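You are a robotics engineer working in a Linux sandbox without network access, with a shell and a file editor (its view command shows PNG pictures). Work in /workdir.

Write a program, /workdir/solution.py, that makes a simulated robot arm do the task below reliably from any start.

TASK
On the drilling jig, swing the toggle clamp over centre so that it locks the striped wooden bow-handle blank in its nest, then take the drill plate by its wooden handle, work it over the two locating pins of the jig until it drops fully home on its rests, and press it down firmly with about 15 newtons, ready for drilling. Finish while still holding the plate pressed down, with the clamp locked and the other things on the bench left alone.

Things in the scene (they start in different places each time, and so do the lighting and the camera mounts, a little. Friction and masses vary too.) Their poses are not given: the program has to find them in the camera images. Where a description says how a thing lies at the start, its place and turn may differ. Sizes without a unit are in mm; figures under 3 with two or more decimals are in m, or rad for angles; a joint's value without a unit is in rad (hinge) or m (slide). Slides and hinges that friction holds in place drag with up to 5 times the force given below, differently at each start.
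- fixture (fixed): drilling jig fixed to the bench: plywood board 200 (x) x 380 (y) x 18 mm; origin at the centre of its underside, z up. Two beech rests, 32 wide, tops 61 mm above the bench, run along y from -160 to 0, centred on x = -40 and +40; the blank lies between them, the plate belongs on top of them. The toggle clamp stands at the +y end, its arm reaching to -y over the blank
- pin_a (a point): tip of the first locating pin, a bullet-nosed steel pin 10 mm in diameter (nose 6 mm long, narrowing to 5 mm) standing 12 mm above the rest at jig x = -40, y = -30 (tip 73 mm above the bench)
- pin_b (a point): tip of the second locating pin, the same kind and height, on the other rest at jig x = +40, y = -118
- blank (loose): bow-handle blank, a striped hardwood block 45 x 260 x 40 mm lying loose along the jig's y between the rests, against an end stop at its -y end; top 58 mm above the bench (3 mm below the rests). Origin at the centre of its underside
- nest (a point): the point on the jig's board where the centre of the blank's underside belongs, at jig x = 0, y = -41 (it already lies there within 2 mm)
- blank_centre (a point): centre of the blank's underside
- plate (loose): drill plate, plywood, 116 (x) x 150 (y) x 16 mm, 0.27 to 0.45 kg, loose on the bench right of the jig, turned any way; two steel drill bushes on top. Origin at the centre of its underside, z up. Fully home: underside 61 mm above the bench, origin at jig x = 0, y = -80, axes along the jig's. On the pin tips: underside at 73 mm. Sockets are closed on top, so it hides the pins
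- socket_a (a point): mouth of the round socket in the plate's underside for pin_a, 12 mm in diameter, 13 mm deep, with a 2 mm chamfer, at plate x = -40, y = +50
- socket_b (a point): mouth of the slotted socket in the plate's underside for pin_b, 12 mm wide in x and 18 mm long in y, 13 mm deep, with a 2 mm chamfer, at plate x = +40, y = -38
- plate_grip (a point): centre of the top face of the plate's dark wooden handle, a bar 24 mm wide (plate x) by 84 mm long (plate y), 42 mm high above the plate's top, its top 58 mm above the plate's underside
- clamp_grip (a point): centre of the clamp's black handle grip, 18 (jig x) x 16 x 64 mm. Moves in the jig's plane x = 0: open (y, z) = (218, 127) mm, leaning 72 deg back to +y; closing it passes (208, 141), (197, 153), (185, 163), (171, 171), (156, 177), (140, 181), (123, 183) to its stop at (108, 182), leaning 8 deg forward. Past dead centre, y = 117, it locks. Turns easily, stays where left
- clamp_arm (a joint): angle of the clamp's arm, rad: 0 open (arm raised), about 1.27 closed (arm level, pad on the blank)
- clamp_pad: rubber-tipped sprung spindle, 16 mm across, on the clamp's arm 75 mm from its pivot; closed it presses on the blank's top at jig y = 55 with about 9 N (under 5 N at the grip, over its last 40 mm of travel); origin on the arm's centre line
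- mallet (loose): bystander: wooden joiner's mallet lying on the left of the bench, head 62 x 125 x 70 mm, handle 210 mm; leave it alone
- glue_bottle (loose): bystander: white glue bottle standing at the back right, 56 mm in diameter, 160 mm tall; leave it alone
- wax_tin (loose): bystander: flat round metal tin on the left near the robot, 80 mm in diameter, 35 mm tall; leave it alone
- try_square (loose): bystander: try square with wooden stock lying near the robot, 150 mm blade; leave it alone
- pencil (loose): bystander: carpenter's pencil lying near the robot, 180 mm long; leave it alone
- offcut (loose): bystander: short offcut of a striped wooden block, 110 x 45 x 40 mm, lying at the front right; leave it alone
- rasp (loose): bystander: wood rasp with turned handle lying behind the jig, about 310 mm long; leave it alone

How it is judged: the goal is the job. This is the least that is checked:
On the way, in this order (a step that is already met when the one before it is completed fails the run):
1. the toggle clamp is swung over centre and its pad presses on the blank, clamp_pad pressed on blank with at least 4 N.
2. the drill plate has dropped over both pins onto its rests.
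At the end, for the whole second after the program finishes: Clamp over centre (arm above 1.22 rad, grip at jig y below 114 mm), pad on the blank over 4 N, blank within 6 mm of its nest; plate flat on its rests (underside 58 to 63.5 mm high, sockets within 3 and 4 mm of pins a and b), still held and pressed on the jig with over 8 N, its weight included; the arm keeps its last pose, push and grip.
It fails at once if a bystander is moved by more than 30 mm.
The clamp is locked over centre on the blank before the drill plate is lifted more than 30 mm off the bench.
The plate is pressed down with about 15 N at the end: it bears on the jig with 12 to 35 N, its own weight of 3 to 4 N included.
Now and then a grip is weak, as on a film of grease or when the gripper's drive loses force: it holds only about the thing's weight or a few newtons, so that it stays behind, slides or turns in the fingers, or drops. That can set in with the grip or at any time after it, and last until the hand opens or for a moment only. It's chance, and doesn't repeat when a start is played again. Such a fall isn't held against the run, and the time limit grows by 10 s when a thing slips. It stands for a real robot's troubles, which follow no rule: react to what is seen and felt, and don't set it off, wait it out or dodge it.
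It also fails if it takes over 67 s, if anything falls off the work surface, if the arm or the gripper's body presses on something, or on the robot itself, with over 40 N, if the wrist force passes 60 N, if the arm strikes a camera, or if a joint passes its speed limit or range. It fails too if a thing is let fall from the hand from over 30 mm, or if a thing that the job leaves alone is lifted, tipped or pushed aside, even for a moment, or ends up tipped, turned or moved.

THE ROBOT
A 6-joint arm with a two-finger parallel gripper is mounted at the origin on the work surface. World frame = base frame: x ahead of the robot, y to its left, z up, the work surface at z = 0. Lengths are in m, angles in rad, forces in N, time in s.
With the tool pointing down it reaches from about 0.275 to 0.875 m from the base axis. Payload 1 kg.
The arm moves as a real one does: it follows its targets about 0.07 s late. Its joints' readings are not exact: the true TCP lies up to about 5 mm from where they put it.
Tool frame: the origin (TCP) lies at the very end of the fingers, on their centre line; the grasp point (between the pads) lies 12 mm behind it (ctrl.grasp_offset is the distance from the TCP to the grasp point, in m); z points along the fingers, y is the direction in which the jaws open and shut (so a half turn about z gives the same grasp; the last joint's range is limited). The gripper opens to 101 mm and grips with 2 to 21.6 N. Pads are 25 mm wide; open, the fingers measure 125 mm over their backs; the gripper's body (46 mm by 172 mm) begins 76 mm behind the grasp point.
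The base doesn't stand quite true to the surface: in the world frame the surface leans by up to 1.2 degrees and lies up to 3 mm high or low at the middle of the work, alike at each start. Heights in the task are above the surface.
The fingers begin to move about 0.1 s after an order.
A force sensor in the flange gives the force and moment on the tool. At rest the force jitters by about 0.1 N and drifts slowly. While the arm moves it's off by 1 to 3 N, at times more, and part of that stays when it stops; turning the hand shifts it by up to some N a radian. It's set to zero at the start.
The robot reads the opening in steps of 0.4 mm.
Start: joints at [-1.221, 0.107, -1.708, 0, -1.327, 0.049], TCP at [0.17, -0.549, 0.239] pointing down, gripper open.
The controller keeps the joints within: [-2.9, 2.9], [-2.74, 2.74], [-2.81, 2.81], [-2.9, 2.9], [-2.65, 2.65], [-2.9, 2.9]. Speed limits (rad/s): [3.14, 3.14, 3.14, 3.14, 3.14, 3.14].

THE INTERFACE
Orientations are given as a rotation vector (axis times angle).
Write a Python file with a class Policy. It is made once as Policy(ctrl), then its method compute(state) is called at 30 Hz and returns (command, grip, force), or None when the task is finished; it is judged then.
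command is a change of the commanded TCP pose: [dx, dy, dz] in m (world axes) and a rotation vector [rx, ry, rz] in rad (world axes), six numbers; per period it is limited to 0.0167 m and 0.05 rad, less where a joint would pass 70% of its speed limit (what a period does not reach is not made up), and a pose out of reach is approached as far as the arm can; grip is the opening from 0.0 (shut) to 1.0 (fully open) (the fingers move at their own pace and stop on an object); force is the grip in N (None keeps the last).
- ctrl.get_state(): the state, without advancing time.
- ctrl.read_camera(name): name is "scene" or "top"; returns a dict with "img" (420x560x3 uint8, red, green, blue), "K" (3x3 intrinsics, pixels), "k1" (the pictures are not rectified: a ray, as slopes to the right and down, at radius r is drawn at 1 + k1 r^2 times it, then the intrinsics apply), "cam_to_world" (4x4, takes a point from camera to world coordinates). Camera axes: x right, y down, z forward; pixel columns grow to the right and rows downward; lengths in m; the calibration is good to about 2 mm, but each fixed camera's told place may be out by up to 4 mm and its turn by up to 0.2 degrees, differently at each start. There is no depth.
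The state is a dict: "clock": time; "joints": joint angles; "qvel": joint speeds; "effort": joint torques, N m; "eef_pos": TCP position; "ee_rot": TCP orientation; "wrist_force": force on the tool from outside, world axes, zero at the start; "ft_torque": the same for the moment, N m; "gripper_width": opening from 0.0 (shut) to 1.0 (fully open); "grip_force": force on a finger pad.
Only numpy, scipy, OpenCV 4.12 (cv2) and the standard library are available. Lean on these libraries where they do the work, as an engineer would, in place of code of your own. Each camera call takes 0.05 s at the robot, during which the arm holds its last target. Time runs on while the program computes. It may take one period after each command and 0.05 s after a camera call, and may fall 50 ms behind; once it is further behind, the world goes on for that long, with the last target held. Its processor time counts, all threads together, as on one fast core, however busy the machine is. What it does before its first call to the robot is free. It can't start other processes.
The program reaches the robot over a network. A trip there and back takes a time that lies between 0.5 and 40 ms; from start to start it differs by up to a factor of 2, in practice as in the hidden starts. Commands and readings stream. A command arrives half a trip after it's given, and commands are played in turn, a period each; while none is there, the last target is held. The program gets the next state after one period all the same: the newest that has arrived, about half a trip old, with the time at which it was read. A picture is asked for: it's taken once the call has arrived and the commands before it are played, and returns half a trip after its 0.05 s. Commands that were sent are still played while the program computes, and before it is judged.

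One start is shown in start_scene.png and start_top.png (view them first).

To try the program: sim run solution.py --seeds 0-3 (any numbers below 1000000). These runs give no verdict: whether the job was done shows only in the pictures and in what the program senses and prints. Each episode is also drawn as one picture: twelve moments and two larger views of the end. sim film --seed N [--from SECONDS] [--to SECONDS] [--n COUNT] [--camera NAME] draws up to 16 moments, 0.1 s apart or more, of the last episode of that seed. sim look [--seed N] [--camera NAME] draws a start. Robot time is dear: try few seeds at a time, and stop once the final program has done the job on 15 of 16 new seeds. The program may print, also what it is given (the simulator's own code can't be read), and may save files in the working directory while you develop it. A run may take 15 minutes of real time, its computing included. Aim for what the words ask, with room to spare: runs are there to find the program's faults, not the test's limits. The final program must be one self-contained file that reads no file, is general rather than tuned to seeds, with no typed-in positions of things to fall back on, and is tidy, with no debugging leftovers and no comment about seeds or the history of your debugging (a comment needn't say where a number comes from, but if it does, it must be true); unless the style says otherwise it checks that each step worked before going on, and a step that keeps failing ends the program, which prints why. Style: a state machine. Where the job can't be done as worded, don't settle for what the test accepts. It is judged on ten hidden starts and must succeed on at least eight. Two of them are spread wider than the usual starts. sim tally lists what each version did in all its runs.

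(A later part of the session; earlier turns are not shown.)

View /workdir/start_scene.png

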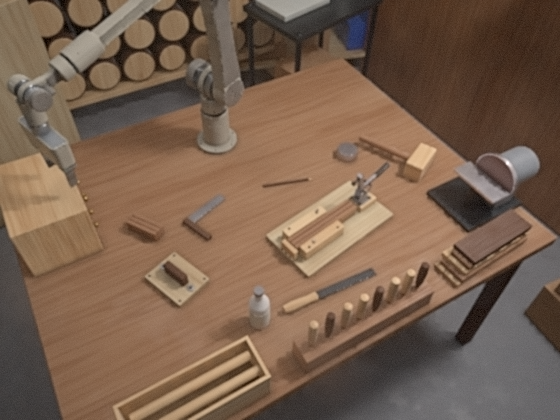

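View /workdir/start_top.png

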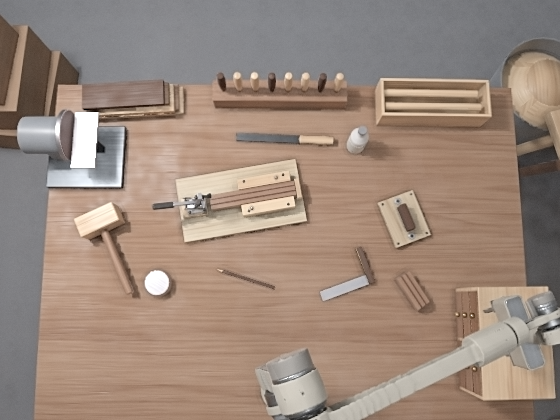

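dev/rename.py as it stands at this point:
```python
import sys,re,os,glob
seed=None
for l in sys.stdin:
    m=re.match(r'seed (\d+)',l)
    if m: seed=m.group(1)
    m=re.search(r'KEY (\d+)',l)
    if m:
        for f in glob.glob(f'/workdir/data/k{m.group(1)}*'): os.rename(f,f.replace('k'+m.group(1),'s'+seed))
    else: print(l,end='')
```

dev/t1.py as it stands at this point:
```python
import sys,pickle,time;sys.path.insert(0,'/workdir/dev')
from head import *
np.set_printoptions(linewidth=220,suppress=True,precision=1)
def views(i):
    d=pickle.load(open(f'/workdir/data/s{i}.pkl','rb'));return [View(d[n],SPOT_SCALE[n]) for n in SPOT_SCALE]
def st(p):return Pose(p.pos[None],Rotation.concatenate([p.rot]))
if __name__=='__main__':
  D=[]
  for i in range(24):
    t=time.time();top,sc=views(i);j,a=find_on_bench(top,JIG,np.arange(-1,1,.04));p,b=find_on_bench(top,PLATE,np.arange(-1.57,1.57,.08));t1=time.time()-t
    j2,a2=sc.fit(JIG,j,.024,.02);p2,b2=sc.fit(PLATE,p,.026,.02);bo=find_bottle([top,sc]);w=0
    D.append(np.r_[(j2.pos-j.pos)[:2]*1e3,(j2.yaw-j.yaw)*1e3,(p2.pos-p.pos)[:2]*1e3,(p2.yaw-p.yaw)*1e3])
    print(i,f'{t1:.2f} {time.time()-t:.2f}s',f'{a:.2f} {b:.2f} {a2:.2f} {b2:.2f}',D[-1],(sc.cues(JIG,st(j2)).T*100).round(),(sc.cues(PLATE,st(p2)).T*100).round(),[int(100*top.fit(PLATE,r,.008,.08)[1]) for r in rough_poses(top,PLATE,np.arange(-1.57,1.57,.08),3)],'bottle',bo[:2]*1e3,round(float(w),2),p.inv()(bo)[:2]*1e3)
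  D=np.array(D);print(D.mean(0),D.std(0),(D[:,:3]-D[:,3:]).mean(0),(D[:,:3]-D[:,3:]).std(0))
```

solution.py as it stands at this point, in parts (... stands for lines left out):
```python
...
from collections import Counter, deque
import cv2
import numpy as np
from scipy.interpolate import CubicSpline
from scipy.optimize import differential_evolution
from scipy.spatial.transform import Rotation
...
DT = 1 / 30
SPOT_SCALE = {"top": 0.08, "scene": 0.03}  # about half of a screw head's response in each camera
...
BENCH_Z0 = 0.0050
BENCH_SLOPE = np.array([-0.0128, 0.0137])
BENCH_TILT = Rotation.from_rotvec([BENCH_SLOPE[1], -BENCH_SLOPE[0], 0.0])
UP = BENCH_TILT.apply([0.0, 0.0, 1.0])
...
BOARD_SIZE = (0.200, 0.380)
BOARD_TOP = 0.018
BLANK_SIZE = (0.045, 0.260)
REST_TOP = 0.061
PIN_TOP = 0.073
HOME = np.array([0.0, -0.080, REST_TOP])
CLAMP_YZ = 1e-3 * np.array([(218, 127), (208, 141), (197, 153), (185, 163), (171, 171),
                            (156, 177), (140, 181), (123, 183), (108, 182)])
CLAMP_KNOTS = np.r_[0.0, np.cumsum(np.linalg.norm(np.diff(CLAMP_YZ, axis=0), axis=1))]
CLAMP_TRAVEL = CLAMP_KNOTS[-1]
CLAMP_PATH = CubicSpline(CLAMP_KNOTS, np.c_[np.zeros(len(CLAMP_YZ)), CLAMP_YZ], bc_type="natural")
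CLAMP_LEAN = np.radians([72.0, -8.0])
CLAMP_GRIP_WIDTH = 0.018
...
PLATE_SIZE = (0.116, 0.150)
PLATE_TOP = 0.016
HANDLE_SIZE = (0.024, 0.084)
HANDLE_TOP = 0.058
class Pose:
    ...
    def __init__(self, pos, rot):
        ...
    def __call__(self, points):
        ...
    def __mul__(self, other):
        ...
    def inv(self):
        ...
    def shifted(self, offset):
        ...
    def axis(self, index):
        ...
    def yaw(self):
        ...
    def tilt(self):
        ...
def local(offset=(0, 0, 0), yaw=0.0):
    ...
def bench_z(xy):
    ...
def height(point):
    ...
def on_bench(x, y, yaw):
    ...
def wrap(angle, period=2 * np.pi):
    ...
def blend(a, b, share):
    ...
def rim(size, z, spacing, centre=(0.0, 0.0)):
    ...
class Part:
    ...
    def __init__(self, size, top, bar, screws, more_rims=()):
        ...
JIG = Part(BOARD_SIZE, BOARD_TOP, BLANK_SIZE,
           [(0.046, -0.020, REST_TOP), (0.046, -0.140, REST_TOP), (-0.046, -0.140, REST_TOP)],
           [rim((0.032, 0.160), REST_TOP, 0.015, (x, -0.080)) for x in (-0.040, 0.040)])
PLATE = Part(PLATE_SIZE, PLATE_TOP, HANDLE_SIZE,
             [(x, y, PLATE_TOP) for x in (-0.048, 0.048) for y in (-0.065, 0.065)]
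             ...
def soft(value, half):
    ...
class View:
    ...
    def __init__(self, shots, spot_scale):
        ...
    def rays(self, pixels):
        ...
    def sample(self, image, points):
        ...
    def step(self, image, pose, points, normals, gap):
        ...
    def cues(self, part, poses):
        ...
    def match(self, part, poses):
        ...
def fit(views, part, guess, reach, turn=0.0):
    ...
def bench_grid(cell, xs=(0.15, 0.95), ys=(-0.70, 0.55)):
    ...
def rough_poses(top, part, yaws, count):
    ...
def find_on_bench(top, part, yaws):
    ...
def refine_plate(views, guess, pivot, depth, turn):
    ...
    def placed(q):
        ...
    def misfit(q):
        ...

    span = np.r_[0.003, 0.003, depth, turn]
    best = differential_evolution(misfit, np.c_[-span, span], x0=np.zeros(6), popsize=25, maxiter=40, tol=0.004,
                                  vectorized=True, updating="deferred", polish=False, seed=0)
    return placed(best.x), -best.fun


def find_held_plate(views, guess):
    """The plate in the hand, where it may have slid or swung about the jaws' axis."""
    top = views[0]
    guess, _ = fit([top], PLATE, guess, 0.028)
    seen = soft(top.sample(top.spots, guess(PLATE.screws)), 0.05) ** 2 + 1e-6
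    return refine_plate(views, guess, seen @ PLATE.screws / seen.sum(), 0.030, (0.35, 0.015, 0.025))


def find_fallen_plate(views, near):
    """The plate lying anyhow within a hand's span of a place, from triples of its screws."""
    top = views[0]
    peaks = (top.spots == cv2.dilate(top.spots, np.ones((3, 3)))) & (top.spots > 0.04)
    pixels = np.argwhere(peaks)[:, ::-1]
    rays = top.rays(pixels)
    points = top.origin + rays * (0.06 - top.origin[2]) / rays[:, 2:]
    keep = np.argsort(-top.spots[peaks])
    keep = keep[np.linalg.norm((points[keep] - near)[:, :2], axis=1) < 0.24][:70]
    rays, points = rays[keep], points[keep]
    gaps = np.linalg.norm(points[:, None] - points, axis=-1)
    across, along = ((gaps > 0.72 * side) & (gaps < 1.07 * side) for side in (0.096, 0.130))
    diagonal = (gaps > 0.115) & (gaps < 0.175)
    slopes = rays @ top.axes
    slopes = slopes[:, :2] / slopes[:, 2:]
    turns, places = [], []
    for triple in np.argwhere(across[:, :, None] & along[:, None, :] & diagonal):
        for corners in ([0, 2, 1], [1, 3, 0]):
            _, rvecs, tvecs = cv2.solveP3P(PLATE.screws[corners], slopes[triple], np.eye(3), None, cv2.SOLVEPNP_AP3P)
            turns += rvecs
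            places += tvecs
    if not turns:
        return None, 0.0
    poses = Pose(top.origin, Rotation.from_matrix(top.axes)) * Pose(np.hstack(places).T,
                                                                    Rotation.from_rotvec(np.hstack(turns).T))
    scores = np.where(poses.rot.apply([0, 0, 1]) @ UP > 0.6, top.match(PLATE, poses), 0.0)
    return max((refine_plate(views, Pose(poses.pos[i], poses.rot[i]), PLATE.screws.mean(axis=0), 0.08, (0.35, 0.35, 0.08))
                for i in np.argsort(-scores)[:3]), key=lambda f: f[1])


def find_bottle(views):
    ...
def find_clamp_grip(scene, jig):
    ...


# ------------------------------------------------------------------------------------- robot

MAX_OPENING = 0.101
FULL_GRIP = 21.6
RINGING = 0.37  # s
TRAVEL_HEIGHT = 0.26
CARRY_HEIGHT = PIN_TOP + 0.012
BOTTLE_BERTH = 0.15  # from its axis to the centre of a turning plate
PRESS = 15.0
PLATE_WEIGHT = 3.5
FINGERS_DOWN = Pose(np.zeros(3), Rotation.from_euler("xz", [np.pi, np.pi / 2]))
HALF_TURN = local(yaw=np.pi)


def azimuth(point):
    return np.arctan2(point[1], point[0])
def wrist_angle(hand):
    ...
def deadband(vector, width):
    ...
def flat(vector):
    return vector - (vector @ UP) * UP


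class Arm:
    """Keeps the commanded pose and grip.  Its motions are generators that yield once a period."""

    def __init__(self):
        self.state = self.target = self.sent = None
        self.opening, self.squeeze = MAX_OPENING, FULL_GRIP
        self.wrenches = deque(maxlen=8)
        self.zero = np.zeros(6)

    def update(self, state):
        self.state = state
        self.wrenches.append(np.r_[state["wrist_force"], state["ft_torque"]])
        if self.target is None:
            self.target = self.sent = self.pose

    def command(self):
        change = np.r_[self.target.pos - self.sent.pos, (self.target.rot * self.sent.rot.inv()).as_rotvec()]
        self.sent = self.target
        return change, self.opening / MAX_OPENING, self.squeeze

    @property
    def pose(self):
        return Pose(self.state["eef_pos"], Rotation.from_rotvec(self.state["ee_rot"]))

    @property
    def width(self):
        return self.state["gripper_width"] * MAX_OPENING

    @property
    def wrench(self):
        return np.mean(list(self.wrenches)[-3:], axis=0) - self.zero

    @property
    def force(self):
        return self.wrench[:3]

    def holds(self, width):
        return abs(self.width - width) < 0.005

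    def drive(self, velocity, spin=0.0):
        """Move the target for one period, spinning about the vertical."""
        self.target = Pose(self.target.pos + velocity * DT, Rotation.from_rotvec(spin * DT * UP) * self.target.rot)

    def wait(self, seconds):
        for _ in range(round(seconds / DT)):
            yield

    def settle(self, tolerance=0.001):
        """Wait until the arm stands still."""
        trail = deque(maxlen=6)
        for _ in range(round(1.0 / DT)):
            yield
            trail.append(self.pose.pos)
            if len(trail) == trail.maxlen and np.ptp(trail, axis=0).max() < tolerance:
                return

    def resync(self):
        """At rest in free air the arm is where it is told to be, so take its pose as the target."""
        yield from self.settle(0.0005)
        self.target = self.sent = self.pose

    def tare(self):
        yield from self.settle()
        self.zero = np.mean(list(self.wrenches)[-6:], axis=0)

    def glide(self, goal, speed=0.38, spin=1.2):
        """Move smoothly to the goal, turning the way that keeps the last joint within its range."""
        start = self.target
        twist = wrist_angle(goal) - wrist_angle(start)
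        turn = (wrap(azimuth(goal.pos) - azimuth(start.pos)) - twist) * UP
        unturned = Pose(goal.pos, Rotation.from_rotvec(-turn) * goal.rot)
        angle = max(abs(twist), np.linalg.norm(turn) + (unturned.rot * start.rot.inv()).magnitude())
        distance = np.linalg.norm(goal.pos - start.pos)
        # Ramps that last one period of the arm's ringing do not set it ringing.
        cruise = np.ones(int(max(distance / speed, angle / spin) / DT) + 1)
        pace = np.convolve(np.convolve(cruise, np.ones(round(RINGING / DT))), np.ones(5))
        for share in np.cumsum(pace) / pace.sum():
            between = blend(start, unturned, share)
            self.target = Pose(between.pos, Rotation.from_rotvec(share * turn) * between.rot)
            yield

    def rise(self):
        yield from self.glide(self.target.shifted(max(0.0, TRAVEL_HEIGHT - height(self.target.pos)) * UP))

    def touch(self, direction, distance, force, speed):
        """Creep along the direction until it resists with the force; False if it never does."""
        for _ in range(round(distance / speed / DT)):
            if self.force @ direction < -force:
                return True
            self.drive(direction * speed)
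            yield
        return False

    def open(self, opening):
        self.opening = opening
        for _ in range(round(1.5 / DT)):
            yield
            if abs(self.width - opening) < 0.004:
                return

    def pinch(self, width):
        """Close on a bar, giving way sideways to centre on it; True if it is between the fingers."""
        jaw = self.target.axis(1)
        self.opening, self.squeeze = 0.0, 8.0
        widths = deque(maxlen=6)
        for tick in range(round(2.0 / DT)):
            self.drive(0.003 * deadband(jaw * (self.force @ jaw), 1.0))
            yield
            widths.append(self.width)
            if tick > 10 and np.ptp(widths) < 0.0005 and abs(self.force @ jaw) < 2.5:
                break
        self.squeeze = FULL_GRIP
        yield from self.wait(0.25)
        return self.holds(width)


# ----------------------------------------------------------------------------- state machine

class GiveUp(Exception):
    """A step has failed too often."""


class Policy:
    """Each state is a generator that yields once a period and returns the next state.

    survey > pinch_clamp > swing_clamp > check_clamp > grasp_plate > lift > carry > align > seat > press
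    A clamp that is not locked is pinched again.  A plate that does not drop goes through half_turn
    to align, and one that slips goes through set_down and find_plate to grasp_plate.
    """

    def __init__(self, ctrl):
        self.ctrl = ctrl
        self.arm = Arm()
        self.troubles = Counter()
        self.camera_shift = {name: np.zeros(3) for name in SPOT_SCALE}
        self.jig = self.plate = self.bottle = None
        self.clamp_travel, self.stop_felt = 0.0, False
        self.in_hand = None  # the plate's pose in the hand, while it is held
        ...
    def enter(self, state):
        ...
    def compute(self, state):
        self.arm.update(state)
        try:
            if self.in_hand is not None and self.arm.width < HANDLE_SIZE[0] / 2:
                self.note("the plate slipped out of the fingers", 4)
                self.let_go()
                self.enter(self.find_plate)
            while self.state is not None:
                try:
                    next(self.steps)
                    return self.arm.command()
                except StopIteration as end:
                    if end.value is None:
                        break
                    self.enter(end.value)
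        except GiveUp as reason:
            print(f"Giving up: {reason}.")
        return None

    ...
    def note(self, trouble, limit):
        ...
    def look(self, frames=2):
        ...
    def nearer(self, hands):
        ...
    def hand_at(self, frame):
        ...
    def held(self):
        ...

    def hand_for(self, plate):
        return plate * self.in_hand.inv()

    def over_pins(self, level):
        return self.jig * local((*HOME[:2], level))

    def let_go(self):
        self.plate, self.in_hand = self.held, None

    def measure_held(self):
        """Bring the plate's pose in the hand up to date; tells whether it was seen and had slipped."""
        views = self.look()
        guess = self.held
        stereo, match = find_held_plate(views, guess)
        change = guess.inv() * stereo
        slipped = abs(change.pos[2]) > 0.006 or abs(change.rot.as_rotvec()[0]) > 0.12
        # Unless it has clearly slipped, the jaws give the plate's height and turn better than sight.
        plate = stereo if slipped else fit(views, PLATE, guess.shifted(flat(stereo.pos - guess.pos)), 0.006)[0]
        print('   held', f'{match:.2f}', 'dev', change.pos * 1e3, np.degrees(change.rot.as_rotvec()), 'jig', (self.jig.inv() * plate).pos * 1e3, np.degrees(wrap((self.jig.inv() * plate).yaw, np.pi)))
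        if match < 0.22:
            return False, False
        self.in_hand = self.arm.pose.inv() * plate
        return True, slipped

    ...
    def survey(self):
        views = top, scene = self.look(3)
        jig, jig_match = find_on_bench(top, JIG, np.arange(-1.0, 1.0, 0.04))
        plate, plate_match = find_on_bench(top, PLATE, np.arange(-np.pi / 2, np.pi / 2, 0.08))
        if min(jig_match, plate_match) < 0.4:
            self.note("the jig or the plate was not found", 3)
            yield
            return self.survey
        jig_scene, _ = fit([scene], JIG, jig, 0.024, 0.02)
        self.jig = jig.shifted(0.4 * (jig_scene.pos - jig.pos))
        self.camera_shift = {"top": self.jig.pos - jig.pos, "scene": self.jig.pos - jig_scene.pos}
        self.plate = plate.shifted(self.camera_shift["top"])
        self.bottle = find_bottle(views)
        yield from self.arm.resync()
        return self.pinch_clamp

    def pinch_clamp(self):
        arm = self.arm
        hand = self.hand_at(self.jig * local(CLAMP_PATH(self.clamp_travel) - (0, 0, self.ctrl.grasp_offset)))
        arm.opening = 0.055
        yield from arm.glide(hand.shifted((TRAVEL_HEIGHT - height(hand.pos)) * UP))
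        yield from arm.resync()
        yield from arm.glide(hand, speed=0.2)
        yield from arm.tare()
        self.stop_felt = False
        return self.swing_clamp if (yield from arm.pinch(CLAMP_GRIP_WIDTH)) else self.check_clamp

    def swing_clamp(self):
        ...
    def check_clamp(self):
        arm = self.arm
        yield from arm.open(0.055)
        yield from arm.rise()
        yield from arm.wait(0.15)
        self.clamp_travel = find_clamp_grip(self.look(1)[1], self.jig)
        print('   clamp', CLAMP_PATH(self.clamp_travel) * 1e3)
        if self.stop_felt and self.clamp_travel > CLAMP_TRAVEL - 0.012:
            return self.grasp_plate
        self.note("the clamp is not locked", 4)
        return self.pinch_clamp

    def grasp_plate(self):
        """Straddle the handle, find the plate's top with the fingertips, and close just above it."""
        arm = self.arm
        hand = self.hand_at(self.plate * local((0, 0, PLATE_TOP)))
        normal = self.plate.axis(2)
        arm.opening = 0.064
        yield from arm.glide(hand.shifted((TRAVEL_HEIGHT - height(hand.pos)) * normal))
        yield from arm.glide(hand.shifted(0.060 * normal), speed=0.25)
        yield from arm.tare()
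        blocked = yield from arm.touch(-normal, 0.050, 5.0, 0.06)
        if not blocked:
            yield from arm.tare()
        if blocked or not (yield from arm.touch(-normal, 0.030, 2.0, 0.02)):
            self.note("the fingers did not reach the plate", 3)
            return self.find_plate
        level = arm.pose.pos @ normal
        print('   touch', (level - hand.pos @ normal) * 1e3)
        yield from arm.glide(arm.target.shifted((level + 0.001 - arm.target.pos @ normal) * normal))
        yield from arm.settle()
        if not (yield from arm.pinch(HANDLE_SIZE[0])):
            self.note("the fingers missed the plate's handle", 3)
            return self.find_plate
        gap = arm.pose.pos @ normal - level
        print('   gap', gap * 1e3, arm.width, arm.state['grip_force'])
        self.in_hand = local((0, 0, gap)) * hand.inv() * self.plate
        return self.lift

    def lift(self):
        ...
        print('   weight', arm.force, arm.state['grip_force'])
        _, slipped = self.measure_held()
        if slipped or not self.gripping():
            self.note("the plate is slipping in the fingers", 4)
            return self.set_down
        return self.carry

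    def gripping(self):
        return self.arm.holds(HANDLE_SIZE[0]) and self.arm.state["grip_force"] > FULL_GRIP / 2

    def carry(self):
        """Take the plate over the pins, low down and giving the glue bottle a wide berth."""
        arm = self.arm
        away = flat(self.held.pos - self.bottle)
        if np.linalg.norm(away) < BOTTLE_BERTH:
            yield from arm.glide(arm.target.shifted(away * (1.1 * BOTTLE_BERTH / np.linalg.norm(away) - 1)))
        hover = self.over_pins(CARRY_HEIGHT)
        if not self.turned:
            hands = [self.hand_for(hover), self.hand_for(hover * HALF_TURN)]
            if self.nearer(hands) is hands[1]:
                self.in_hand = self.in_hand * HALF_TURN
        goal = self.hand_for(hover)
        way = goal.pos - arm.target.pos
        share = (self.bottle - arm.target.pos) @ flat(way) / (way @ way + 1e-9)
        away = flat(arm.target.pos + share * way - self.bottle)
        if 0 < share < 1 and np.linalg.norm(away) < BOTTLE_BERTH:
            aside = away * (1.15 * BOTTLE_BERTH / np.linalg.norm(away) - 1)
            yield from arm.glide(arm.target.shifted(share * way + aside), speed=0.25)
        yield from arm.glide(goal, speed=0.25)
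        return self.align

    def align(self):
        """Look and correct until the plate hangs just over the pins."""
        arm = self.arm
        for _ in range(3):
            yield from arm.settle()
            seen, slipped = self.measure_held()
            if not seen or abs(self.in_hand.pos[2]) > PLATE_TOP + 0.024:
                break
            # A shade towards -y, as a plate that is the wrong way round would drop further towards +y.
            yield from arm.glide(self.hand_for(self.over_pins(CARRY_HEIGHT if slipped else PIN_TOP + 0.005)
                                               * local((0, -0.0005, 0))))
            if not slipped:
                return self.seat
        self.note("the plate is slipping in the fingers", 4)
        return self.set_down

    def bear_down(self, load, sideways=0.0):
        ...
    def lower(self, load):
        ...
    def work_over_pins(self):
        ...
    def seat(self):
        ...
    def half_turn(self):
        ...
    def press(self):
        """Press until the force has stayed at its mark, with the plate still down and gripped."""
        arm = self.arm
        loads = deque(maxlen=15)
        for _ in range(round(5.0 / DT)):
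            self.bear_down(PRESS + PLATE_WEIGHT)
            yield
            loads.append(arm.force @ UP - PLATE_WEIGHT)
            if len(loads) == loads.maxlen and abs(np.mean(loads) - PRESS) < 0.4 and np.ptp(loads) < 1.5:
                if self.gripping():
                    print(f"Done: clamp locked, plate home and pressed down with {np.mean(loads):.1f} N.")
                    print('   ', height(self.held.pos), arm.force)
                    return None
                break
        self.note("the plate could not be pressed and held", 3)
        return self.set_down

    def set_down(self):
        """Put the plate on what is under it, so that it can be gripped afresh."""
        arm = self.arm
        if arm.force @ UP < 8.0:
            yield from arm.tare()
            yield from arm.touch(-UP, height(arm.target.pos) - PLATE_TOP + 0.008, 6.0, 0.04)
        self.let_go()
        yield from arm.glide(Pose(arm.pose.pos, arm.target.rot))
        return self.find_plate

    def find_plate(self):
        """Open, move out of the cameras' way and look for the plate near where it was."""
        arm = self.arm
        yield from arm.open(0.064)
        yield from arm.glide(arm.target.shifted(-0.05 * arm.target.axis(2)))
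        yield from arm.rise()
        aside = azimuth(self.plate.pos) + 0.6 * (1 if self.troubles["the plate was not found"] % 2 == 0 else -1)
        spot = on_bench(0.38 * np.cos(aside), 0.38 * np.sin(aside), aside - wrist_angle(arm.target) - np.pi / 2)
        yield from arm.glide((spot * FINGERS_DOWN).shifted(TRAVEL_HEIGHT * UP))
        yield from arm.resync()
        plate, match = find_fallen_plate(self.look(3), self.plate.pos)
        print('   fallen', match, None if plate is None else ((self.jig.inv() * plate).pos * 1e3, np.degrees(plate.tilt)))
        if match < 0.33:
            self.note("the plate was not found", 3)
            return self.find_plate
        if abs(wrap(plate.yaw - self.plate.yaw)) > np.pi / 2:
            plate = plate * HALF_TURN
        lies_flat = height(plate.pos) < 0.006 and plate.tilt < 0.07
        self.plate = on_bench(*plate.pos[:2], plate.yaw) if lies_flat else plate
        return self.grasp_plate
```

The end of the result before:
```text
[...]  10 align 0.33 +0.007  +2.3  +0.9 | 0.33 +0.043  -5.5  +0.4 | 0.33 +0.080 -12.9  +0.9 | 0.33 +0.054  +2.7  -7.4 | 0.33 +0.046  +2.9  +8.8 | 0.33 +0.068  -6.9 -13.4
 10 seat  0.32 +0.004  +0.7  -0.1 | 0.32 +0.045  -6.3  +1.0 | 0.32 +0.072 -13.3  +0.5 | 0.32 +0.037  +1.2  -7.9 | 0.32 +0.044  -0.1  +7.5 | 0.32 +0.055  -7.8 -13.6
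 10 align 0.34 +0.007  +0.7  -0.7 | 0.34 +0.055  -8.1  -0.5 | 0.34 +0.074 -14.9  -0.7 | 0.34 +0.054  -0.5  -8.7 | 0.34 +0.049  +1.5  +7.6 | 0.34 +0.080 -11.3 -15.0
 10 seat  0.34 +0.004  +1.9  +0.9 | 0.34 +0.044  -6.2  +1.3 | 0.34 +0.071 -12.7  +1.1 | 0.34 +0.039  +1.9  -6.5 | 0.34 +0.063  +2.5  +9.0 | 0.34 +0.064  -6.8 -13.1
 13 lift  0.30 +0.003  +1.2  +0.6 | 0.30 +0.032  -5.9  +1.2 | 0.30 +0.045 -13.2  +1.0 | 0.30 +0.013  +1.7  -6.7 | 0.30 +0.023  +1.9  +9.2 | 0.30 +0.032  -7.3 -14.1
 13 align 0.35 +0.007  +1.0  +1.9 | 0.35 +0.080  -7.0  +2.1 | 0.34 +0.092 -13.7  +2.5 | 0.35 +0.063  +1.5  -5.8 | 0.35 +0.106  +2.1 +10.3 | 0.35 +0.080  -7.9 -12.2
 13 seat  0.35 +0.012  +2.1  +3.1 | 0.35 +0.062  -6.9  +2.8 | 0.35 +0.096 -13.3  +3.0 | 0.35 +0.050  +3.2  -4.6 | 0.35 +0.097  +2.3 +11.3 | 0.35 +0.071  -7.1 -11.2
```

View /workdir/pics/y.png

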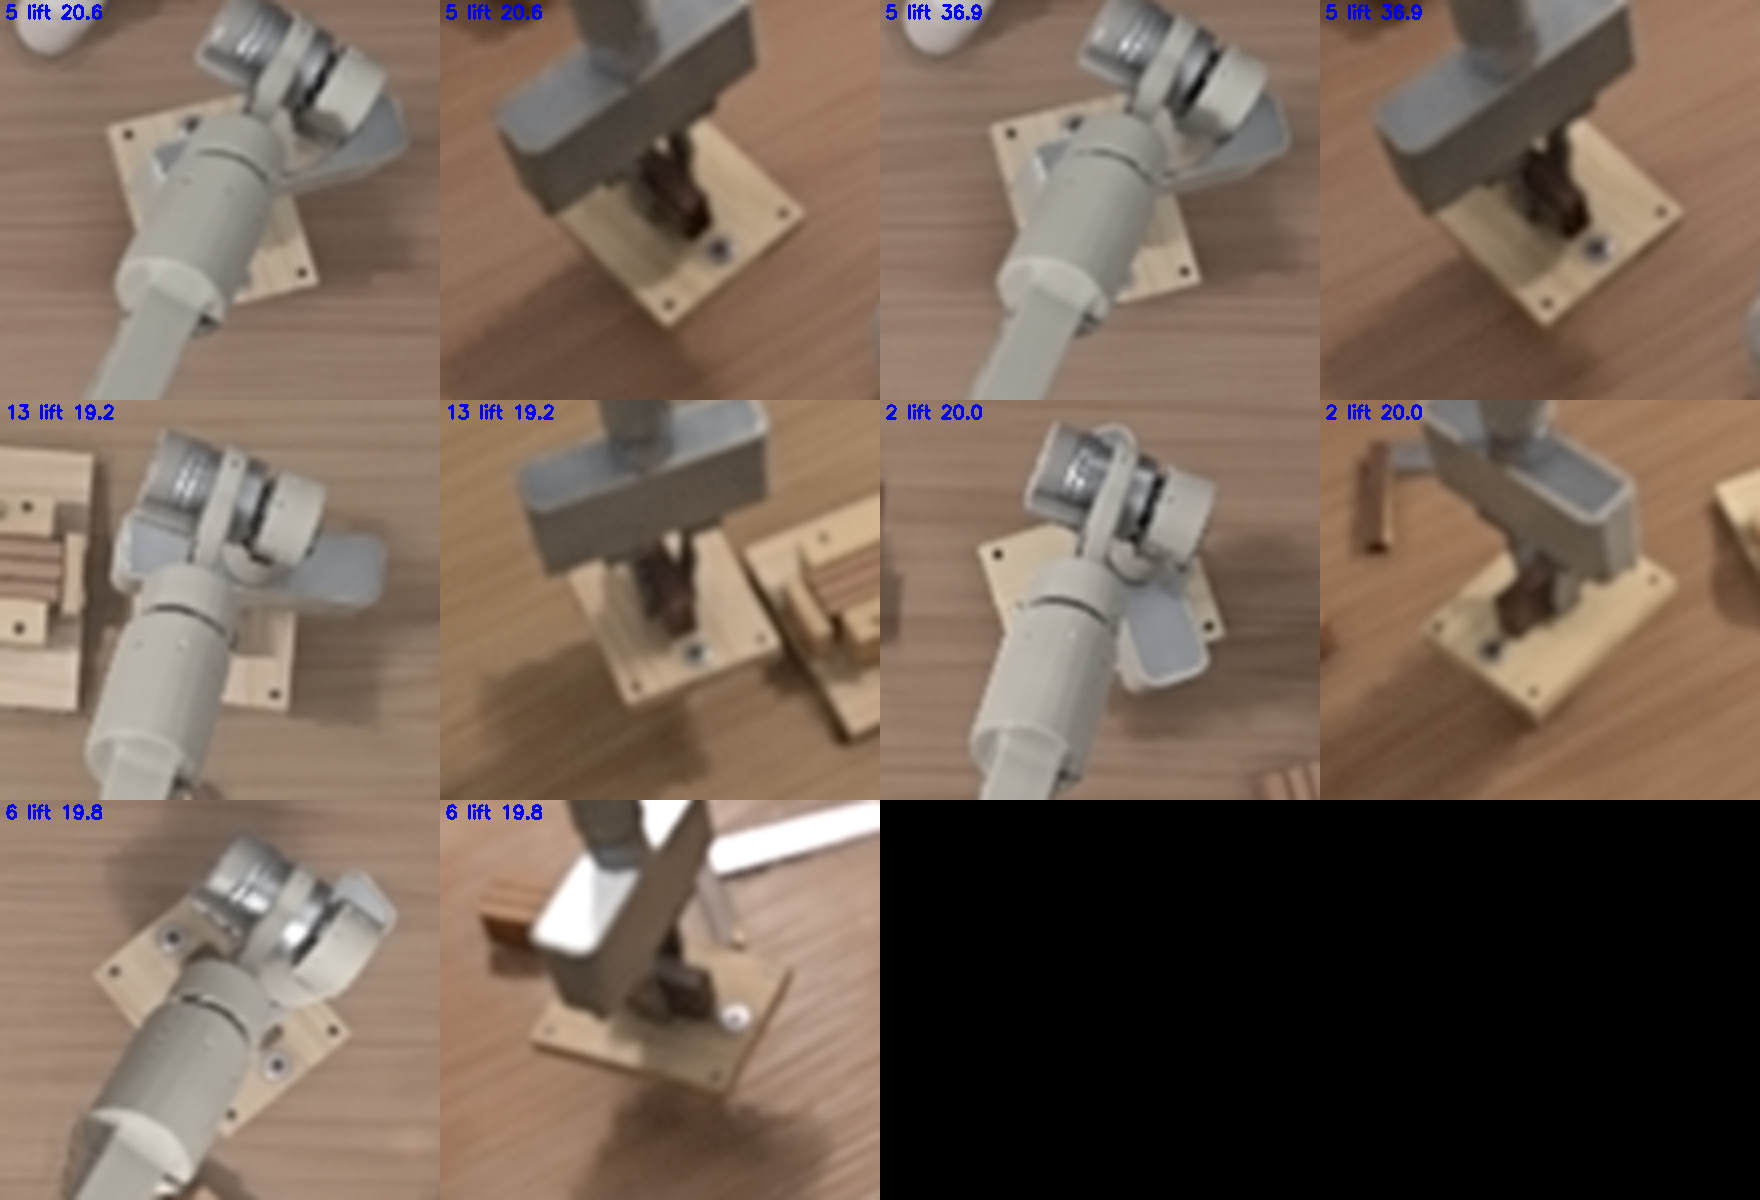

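```bash
cd /workdir; python3 - <<'E'
def rep(s,a,b):
    assert s.count(a)==1,(a,s.count(a)); return s.replace(a,b)
def between(s,a,b,new):
    i=s.index(a);j=s.index(b,i);return s[:i]+new+s[j:]
s=open('dev/head.py').read()
s=between(s,"def find_held_plate","def find_fallen_plate",'''def find_held_plate(views, guess):
    """The plate in the hand: its pose, its match, and whether it has slid or swung in the jaws.

    The hand hides much of it, so its height and turn are taken to be as guessed unless a free
    fit is clearly different and clearly better.
    """
    top = views[0]
    firm, firm_match = fit(views, PLATE, guess, 0.028)
    start, _ = fit([top], PLATE, guess, 0.028)
    visible = soft(top.sample(top.spots, start(PLATE.screws)), 0.05) ** 2 + 1e-6
    free, free_match = refine_plate(views, start, visible @ PLATE.screws / visible.sum(), 0.030, (0.35, 0.015, 0.025))
    change = guess.inv() * free
    print('   held', f'{firm_match:.2f} {free_match - firm_match:+.3f}', 'dev', change.pos * 1e3, np.degrees(change.rot.as_rotvec()))
    if free_match > firm_match + 0.03 and (abs(change.pos[2]) > 0.005 or change.rot.magnitude() > 0.09):
        return free, free_match, True
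    return firm, firm_match, False


''')
open('dev/head.py','w').write(s)
s=open('dev/body.py').read()
s=between(s,"    def measure_held(self):","    # States",'''    def gripping(self):
        return self.arm.holds(HANDLE_SIZE[0]) and self.arm.state["grip_force"] > FULL_GRIP / 2

    def measure_held(self):
        """Bring the plate's pose in the hand up to date; tells whether it was seen and had slipped."""
        plate, match, slipped = find_held_plate(self.look(), self.held)
        if match < HELD_MATCH:
            return False, False
        self.in_hand = self.arm.pose.inv() * plate
        return True, slipped

''')
s=rep(s,'''    def gripping(self):
        return self.arm.holds(HANDLE_SIZE[0]) and self.arm.state["grip_force"] > FULL_GRIP / 2

    def carry''',"    def carry")
s=rep(s,"PRESS = 15.0\n","BENCH_MATCH, FALLEN_MATCH, HELD_MATCH = 0.40, 0.33, 0.22  # the least that counts as seen\nPRESS = 15.0\n")
s=rep(s,"plate_match) < 0.4:","plate_match) < BENCH_MATCH:")
s=rep(s,"if match < 0.33:","if match < FALLEN_MATCH:")
s=between(s,"    def grasp_plate(self):","    def carry(self):",'''    def reach_plate(self):
        """Bring the open fingers down astride the handle."""
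        arm = self.arm
        hand, normal = self.hand_at(self.plate * local((0, 0, PLATE_TOP))), self.plate.axis(2)
        arm.opening = PLATE_OPENING
        yield from arm.glide(hand.shifted((TRAVEL_HEIGHT - height(hand.pos)) * normal))
        yield from arm.resync()
        yield from arm.glide(hand.shifted(0.055 * normal), speed=0.3)
        yield from arm.tare()
        if (yield from arm.touch(-normal, 0.047, 6.0, 0.07)):
            self.note("the fingers did not reach the plate", 3)
            return self.find_plate
        return self.grip_plate

    def grip_plate(self):
        """Find the plate's top with the fingertips and close just above it."""
        arm = self.arm
        hand, normal = self.hand_at(self.plate * local((0, 0, PLATE_TOP))), self.plate.axis(2)
        yield from arm.tare()
        if not (yield from arm.touch(-normal, 0.025, 2.0, 0.02)):
            self.note("the fingers did not reach the plate", 3)
            return self.find_plate
        level = arm.pose.pos @ normal
        yield from arm.glide(arm.target.shifted((level + 0.001 - arm.target.pos @ normal) * normal))
        if not (yield from arm.pinch(HANDLE_SIZE[0])):
            self.note("the fingers missed the plate's handle", 3)
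            return self.find_plate
        print('   touch', (level - hand.pos @ normal) * 1e3, 'gap', (arm.pose.pos @ normal - level) * 1e3)
        self.in_hand = local((0, 0, arm.pose.pos @ normal - level)) * hand.inv() * self.plate
        return self.lift

    def lift(self):
        """Raise the plate, level it, and see that it has come along."""
        arm = self.arm
        plate, lay_flat = self.held, self.plate.tilt < 0.01
        level = max(CARRY_HEIGHT, height(plate.pos) + 0.015)
        if not lay_flat:
            yield from arm.glide(arm.target.shifted((level - height(plate.pos) + 0.02) * UP), speed=0.12)
        yield from arm.glide(self.hand_for(on_bench(*plate.pos[:2], plate.yaw).shifted(level * UP)), speed=0.12, spin=0.6)
        yield from arm.settle()
        print('   weight', arm.force, arm.state['grip_force'])
        seen, match, slipped = find_held_plate(self.look(), self.held)
        slipped = slipped and match > HELD_MATCH
        if not self.gripping() or (slipped and lay_flat):
            self.note("the plate is slipping in the fingers", 4)
            return self.regrip if lay_flat else self.set_down
        if slipped:
            # A plate that lay askew may have rocked as the fingers closed.
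            self.in_hand = arm.pose.inv() * seen
        return self.carry

''')
s=s.replace("return self.grasp_plate","return self.reach_plate")
s=rep(s,"TRAVEL_HEIGHT = 0.26\n","CLAMP_OPENING, PLATE_OPENING = 0.055, 0.064\nTRAVEL_HEIGHT = 0.26\n")
s=s.replace("arm.opening = 0.055","arm.opening = CLAMP_OPENING").replace("arm.open(0.055)","arm.open(CLAMP_OPENING)").replace("arm.open(0.064)","arm.open(PLATE_OPENING)")
s=rep(s,'''        self.note("the plate could not be pressed and held", 3)
        return self.set_down
''','''        self.note("the plate could not be pressed and held", 3)
        self.plate = self.jig * local(HOME)
        return self.regrip
''')
s=between(s,"    def set_down(self):","    def find_plate(self):",'''    def put_down(self):
        """Lower the plate until it stands on what is under it, then open the fingers."""
        arm = self.arm
        if arm.force @ UP < 8.0:
            yield from arm.tare()
            yield from arm.touch(-UP, height(arm.target.pos) - PLATE_TOP + 0.010, 6.0, 0.05)
        self.in_hand = None
        yield from arm.glide(Pose(arm.pose.pos, arm.target.rot))
        yield from arm.open(PLATE_OPENING)

    def regrip(self):
        """Put the plate back on the flat place right below it and take it afresh."""
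        arm = self.arm
        yield from self.put_down()
        hand = self.hand_at(self.plate * local((0, 0, PLATE_TOP + 0.008)))
        yield from arm.glide(hand.shifted(flat(arm.pose.pos - hand.pos)))
        return self.grip_plate

    def set_down(self):
        """Put the plate down where it may tip, so that it has to be looked for."""
        self.plate = self.held
        yield from self.put_down()
        return self.find_plate

''')
s=rep(s,'''    def let_go(self):
        self.plate, self.in_hand = self.held, None

''','')
s=rep(s,"                self.let_go()\n","                self.plate, self.in_hand = self.held, None\n")
s=rep(s,'''            if not seen or abs(self.in_hand.pos[2]) > PLATE_TOP + 0.024:
''','''            if not seen or not self.gripping() or self.in_hand.pos[2] > PLATE_TOP + 0.020:
''')
s=rep(s,'''    survey > pinch_clamp > swing_clamp > check_clamp > grasp_plate > lift > carry > align > seat > press
    A clamp that is not locked is pinched again.  A plate that does not drop goes through half_turn
    to align, and one that slips goes through set_down and find_plate to grasp_plate.
''','''        survey > pinch_clamp > swing_clamp > check_clamp
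               > reach_plate > grip_plate > lift > carry > align > seat > press

    clamp not locked:      check_clamp > pinch_clamp
    plate does not drop:   seat > half_turn > align
    plate slips:           regrip > grip_plate, or set_down > find_plate > reach_plate
    plate falls:           find_plate > reach_plate
''')
open('dev/body.py','w').write(s)
E
cat > dev/x_slip.py <<'E'
# fault injection: (state, delay, kind, duration)
_Q=Policy
class Policy(_Q):
    def enter(s,st):
        s.t0=s.arm.state['clock'] if s.arm.state else 0
        super().enter(st)
    def compute(s,st):
        f=getattr(s,'fault',None)
        if f and f[0]=='grease' and st['grip_force']>.5: st=dict(st,grip_force=s.arm.squeeze)
        r=super().compute(st)
        if r is None: return r
        if not hasattr(s,'plan'): s.plan=list(PLAN)
        if s.plan and s.state.__name__==s.plan[0][0]:
            w=s.plan[0][1]
            if (w(s) if callable(w) else st['clock']-s.t0>=w):
                p=s.plan.pop(0);f=s.fault=(p[2],st['clock']+p[3]);print('   INJECT',p[2:],round(st['clock'],1))
        if f and (st['clock']>f[1] or r[1]>.3): f=s.fault=None
        if f: r=(r[0],.265,r[2]) if f[0]=='drop' else (r[0],r[1],2.)
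        return r
_y=lambda y:(lambda s:(s.jig.inv()*s.held).pos[1]>y)
E
cat > dev/inj.sh <<'E'
cd /workdir; cat dev/head.py dev/body.py > solution.py; (cat solution.py dev/tail.py dev/x_slip.py; echo "PLAN=$2") > dev/dbg$1.py; sim run dev/dbg$1.py --seeds $1 | python3 dev/rename.py
E
bash dev/inj.sh 2 "[('swing_clamp',.9,'grease',99),('lift',0,'grease',99)]"; bash dev/inj.sh 16 "[('carry',_y(-.19),'drop',.5)]"; bash dev/inj.sh 7 "[('half_turn',1.2,'drop',.5)]"
cd dev; cat > t10.py <<'E'
exec(open('/workdir/solution.py').read())
import pickle
o=[]
for i in range(24):
    d=pickle.load(open(f'/workdir/data/s{i}.pkl','rb'));top,sc=[View(d[n][:1],SPOT_SCALE[n]) for n in SPOT_SCALE]
    j,_=find_on_bench(top,JIG,np.arange(-1,1,.04));j2,_=fit([sc],JIG,j,.024,.02);o.append(round(find_clamp_grip(sc,j.shifted(j2.pos-j.pos))*1e3))
print('open clamp travel',o)
from scipy.optimize import least_squares
L=pickle.load(open('/workdir/data/s0_touch.pkl','rb'))[100:]
q=np.array([l['joints'] for l in L]);p=np.array([l['eef_pos'] for l in L]);r=np.hypot(p[:,0],p[:,1])
A=np.c_[np.sin(q[:,1]),np.cos(q[:,1]),np.sin(q[:,1]-q[:,2]),np.cos(q[:,1]-q[:,2]),np.sin(q[:,1]+q[:,2]),np.cos(q[:,1]+q[:,2]),0*r+1]
for cols in([0,1,2,3,6],[0,1,4,5,6]):
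  for y in(r,p[:,2]):
    c=np.linalg.lstsq(A[:,cols],y,rcond=None)[0];print(c.round(3),(A[:,cols]@c-y).std().round(4))
E
python3 t10.py
```

```text
seed 2: ran (46.98 s, 1.05 s of it while the program computed)
  peaks (forces smoothed over 0.04 s; joint_speed as a share of its limit): {'wrist_N': 16.36, 'joint_speed': 0.35}
  printed:
    [1.2] pinch_clamp
    [7.0] swing_clamp
       INJECT ('grease', 99) 7.9
       swing False 29.19528017275627 [ -0.3984  81.406  170.5894]
    [10.7] check_clamp
       clamp [  0.     112.0187 182.4156]
    12.2 s: the clamp is not locked
    [12.2] pinch_clamp
    [15.1] swing_clamp
       swing True 17.19528017275612 [ -0.2298 108.5541 171.1966]
    [16.4] check_clamp
       clamp [  0.     111.0207 182.3161]
    [17.7] reach_plate
    [22.0] grip_plate
       touch -0.2808888271286746 gap 0.13514858753412365
    [24.7] lift
       INJECT ('grease', 99) 24.7
    25.4 s: the plate slipped out of the fingers
    [25.4] find_plate
       fallen 0.6513529300689698 (array([  20.6206, -370.7821,   -1.0659]), np.float64(0.5286393896407897))
    [29.2] reach_plate
    [33.8] grip_plate
       touch -0.2530050037850978 gap 0.137976859416869
    [36.3] lift
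       weight [ 0.0411 -0.0485 -4.3416] 21.521655606854893
       held 0.38 +0.002 dev [ 5.8492 -0.6712 -0.8988] [-0.7052 -0.1653 -0.2518]
    [37.7] carry
    [39.7] align
       held 0.37 +0.009 dev [ 0.134   0.7784 -2.6674] [-1.0424  0.1122  1.2125]
    [40.8] seat
       held 0.40 +0.003 dev [-0.4236 -0.3666 -1.6548] [-0.1917 -0.8286 -0.0551]
       seat [  1.4172 -80.1556  60.8533] [-2.1932 -0.5945 10.6017]
    [42.5] press
    Done: clamp locked, plate home and pressed down with 14.6 N.
        0.06079149804721735 [-1.4183 -0.4741 18.4064]
seed 2 drawn, picture: /workdir/pics/film_44_2.png
1 run
seed 16: ran (43.99 s, 1.06 s of it while the program computed)
  peaks (forces smoothed over 0.04 s; joint_speed as a share of its limit): {'wrist_N': 30.95, 'joint_speed': 0.28}
  printed:
    [1.1] pinch_clamp
    [6.7] swing_clamp
       swing True 21.195280172756263 [  1.5559 101.3595 172.103 ]
    [10.2] check_clamp
       clamp [  0.     111.0207 182.3161]
    [11.4] reach_plate
    [15.7] grip_plate
       touch -0.5714172616626614 gap 0.1316519721586626
    [18.1] lift
       weight [-0.0845  0.379  -3.5409] 21.525026857852936
       held 0.47 +0.002 dev [ 0.7259  0.6311 -0.7578] [-0.648   0.5171 -0.0641]
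    [19.4] carry
       INJECT ('drop', 0.5) 21.0
    [21.6] align
       held 0.21 +0.134 dev [ -7.5745 -17.9928 -23.6358] [-3.3474  0.8431 -1.4079]
    21.8 s: the plate is slipping in the fingers
    [21.8] set_down
    [23.6] find_plate
       fallen 0.5533138252794743 (array([ -23.0458, -110.2902,   61.4991]), np.float64(1.676349918770197))
    [26.6] reach_plate
    [31.2] grip_plate
       touch 0.4399468867590378 gap -0.013999526763550096
    [33.8] lift
       weight [-0.1497 -0.0897 -3.4412] 21.185864210128784
       held 0.38 +0.002 dev [-0.6042 -0.7454 -1.0643] [-0.6008  0.4294  0.5225]
    [35.5] carry
    [36.5] align
       held 0.37 +0.005 dev [ 1.3263 -0.3833  0.1803] [ 0.7244 -0.007  -1.1316]
    [37.6] seat
       held 0.38 +0.007 dev [-0.6094  1.4414 -0.8601] [ 0.4254  0.13   -0.7505]
       seat [  1.017  -79.5904  61.726 ] [-1.719   0.6452  9.3961]
    [39.3] press
    Done: clamp locked, plate home and pressed down with 14.6 N.
        0.061611705997443277 [-1.489   0.067  18.3791]
seed 16 drawn, picture: /workdir/pics/film_45_16.png
1 run
seed 7: ran (37.44 s, 0.81 s of it while the program computed)
  peaks (forces smoothed over 0.04 s; joint_speed as a share of its limit): {'wrist_N': 16.23, 'joint_speed': 0.52}
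  printed:
    [1.0] pinch_clamp
    [7.2] swing_clamp
       swing True 24.195280172756267 [  3.6445  99.5497 174.6311]
    [10.8] check_clamp
       clamp [  0.     110.0228 182.2135]
    [12.0] reach_plate
    [16.5] grip_plate
       touch -0.45229327488322324 gap 0.13651301574084396
    [19.1] lift
       weight [-0.2386  0.1816 -3.4205] 21.542797791155284
       held 0.37 +0.007 dev [ 0.4401 -0.5633  2.0147] [-0.0883  0.8413 -0.4306]
    [20.5] carry
    [22.9] align
       held 0.34 +0.002 dev [-3.5692 -1.182  -0.4922] [-0.476   0.1978  0.2836]
    [24.0] seat
       held 0.35 +0.003 dev [ 0.6785 -0.344   1.3776] [ 0.6654  0.7454 -0.4646]
       seat [  2.642  -80.2323  72.7087] [-0.0186 -0.3584  8.4818]
    24.9 s: the plate did not drop home
    [26.1] half_turn
       INJECT ('drop', 0.5) 27.4
    [29.2] align
       held 0.25 +0.093 dev [ -4.336   12.0972 -15.3493] [ 1.049  -0.1385 -1.3655]
       held 0.32 +0.008 dev [-0.6882 -0.6852  1.5541] [-0.876   0.5672  1.1101]
    [31.7] seat
       held 0.34 +0.004 dev [0.3399 1.2197 1.9096] [ 1.4922  0.059  -0.028 ]
       seat [  1.7465 -79.6919  60.839 ] [-0.0829 -0.3745  9.5087]
    [33.4] press
    Done: clamp locked, plate home and pressed down with 14.6 N.
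        0.06081661553719477 [-1.3742 -0.6499 18.3328]
seed 7 drawn, picture: /workdir/pics/film_46_7.png
1 run
open clamp travel [0, 0, 0, 0, 0, 0, 0, 9, 0, 0, 0, 0, 0, 0, 7, 0, 0, 0, 0, 0, 0, 0, 3, 7]
[ 0.408 -0.     0.532  0.008  0.021] 0.0009
[ 0.     0.411  0.002  0.546 -0.04 ] 0.0002
[-0.047 -0.021 -0.008  0.279  0.578] 0.0087
[-1.109  0.496  0.007  0.678 -0.156] 0.02
```

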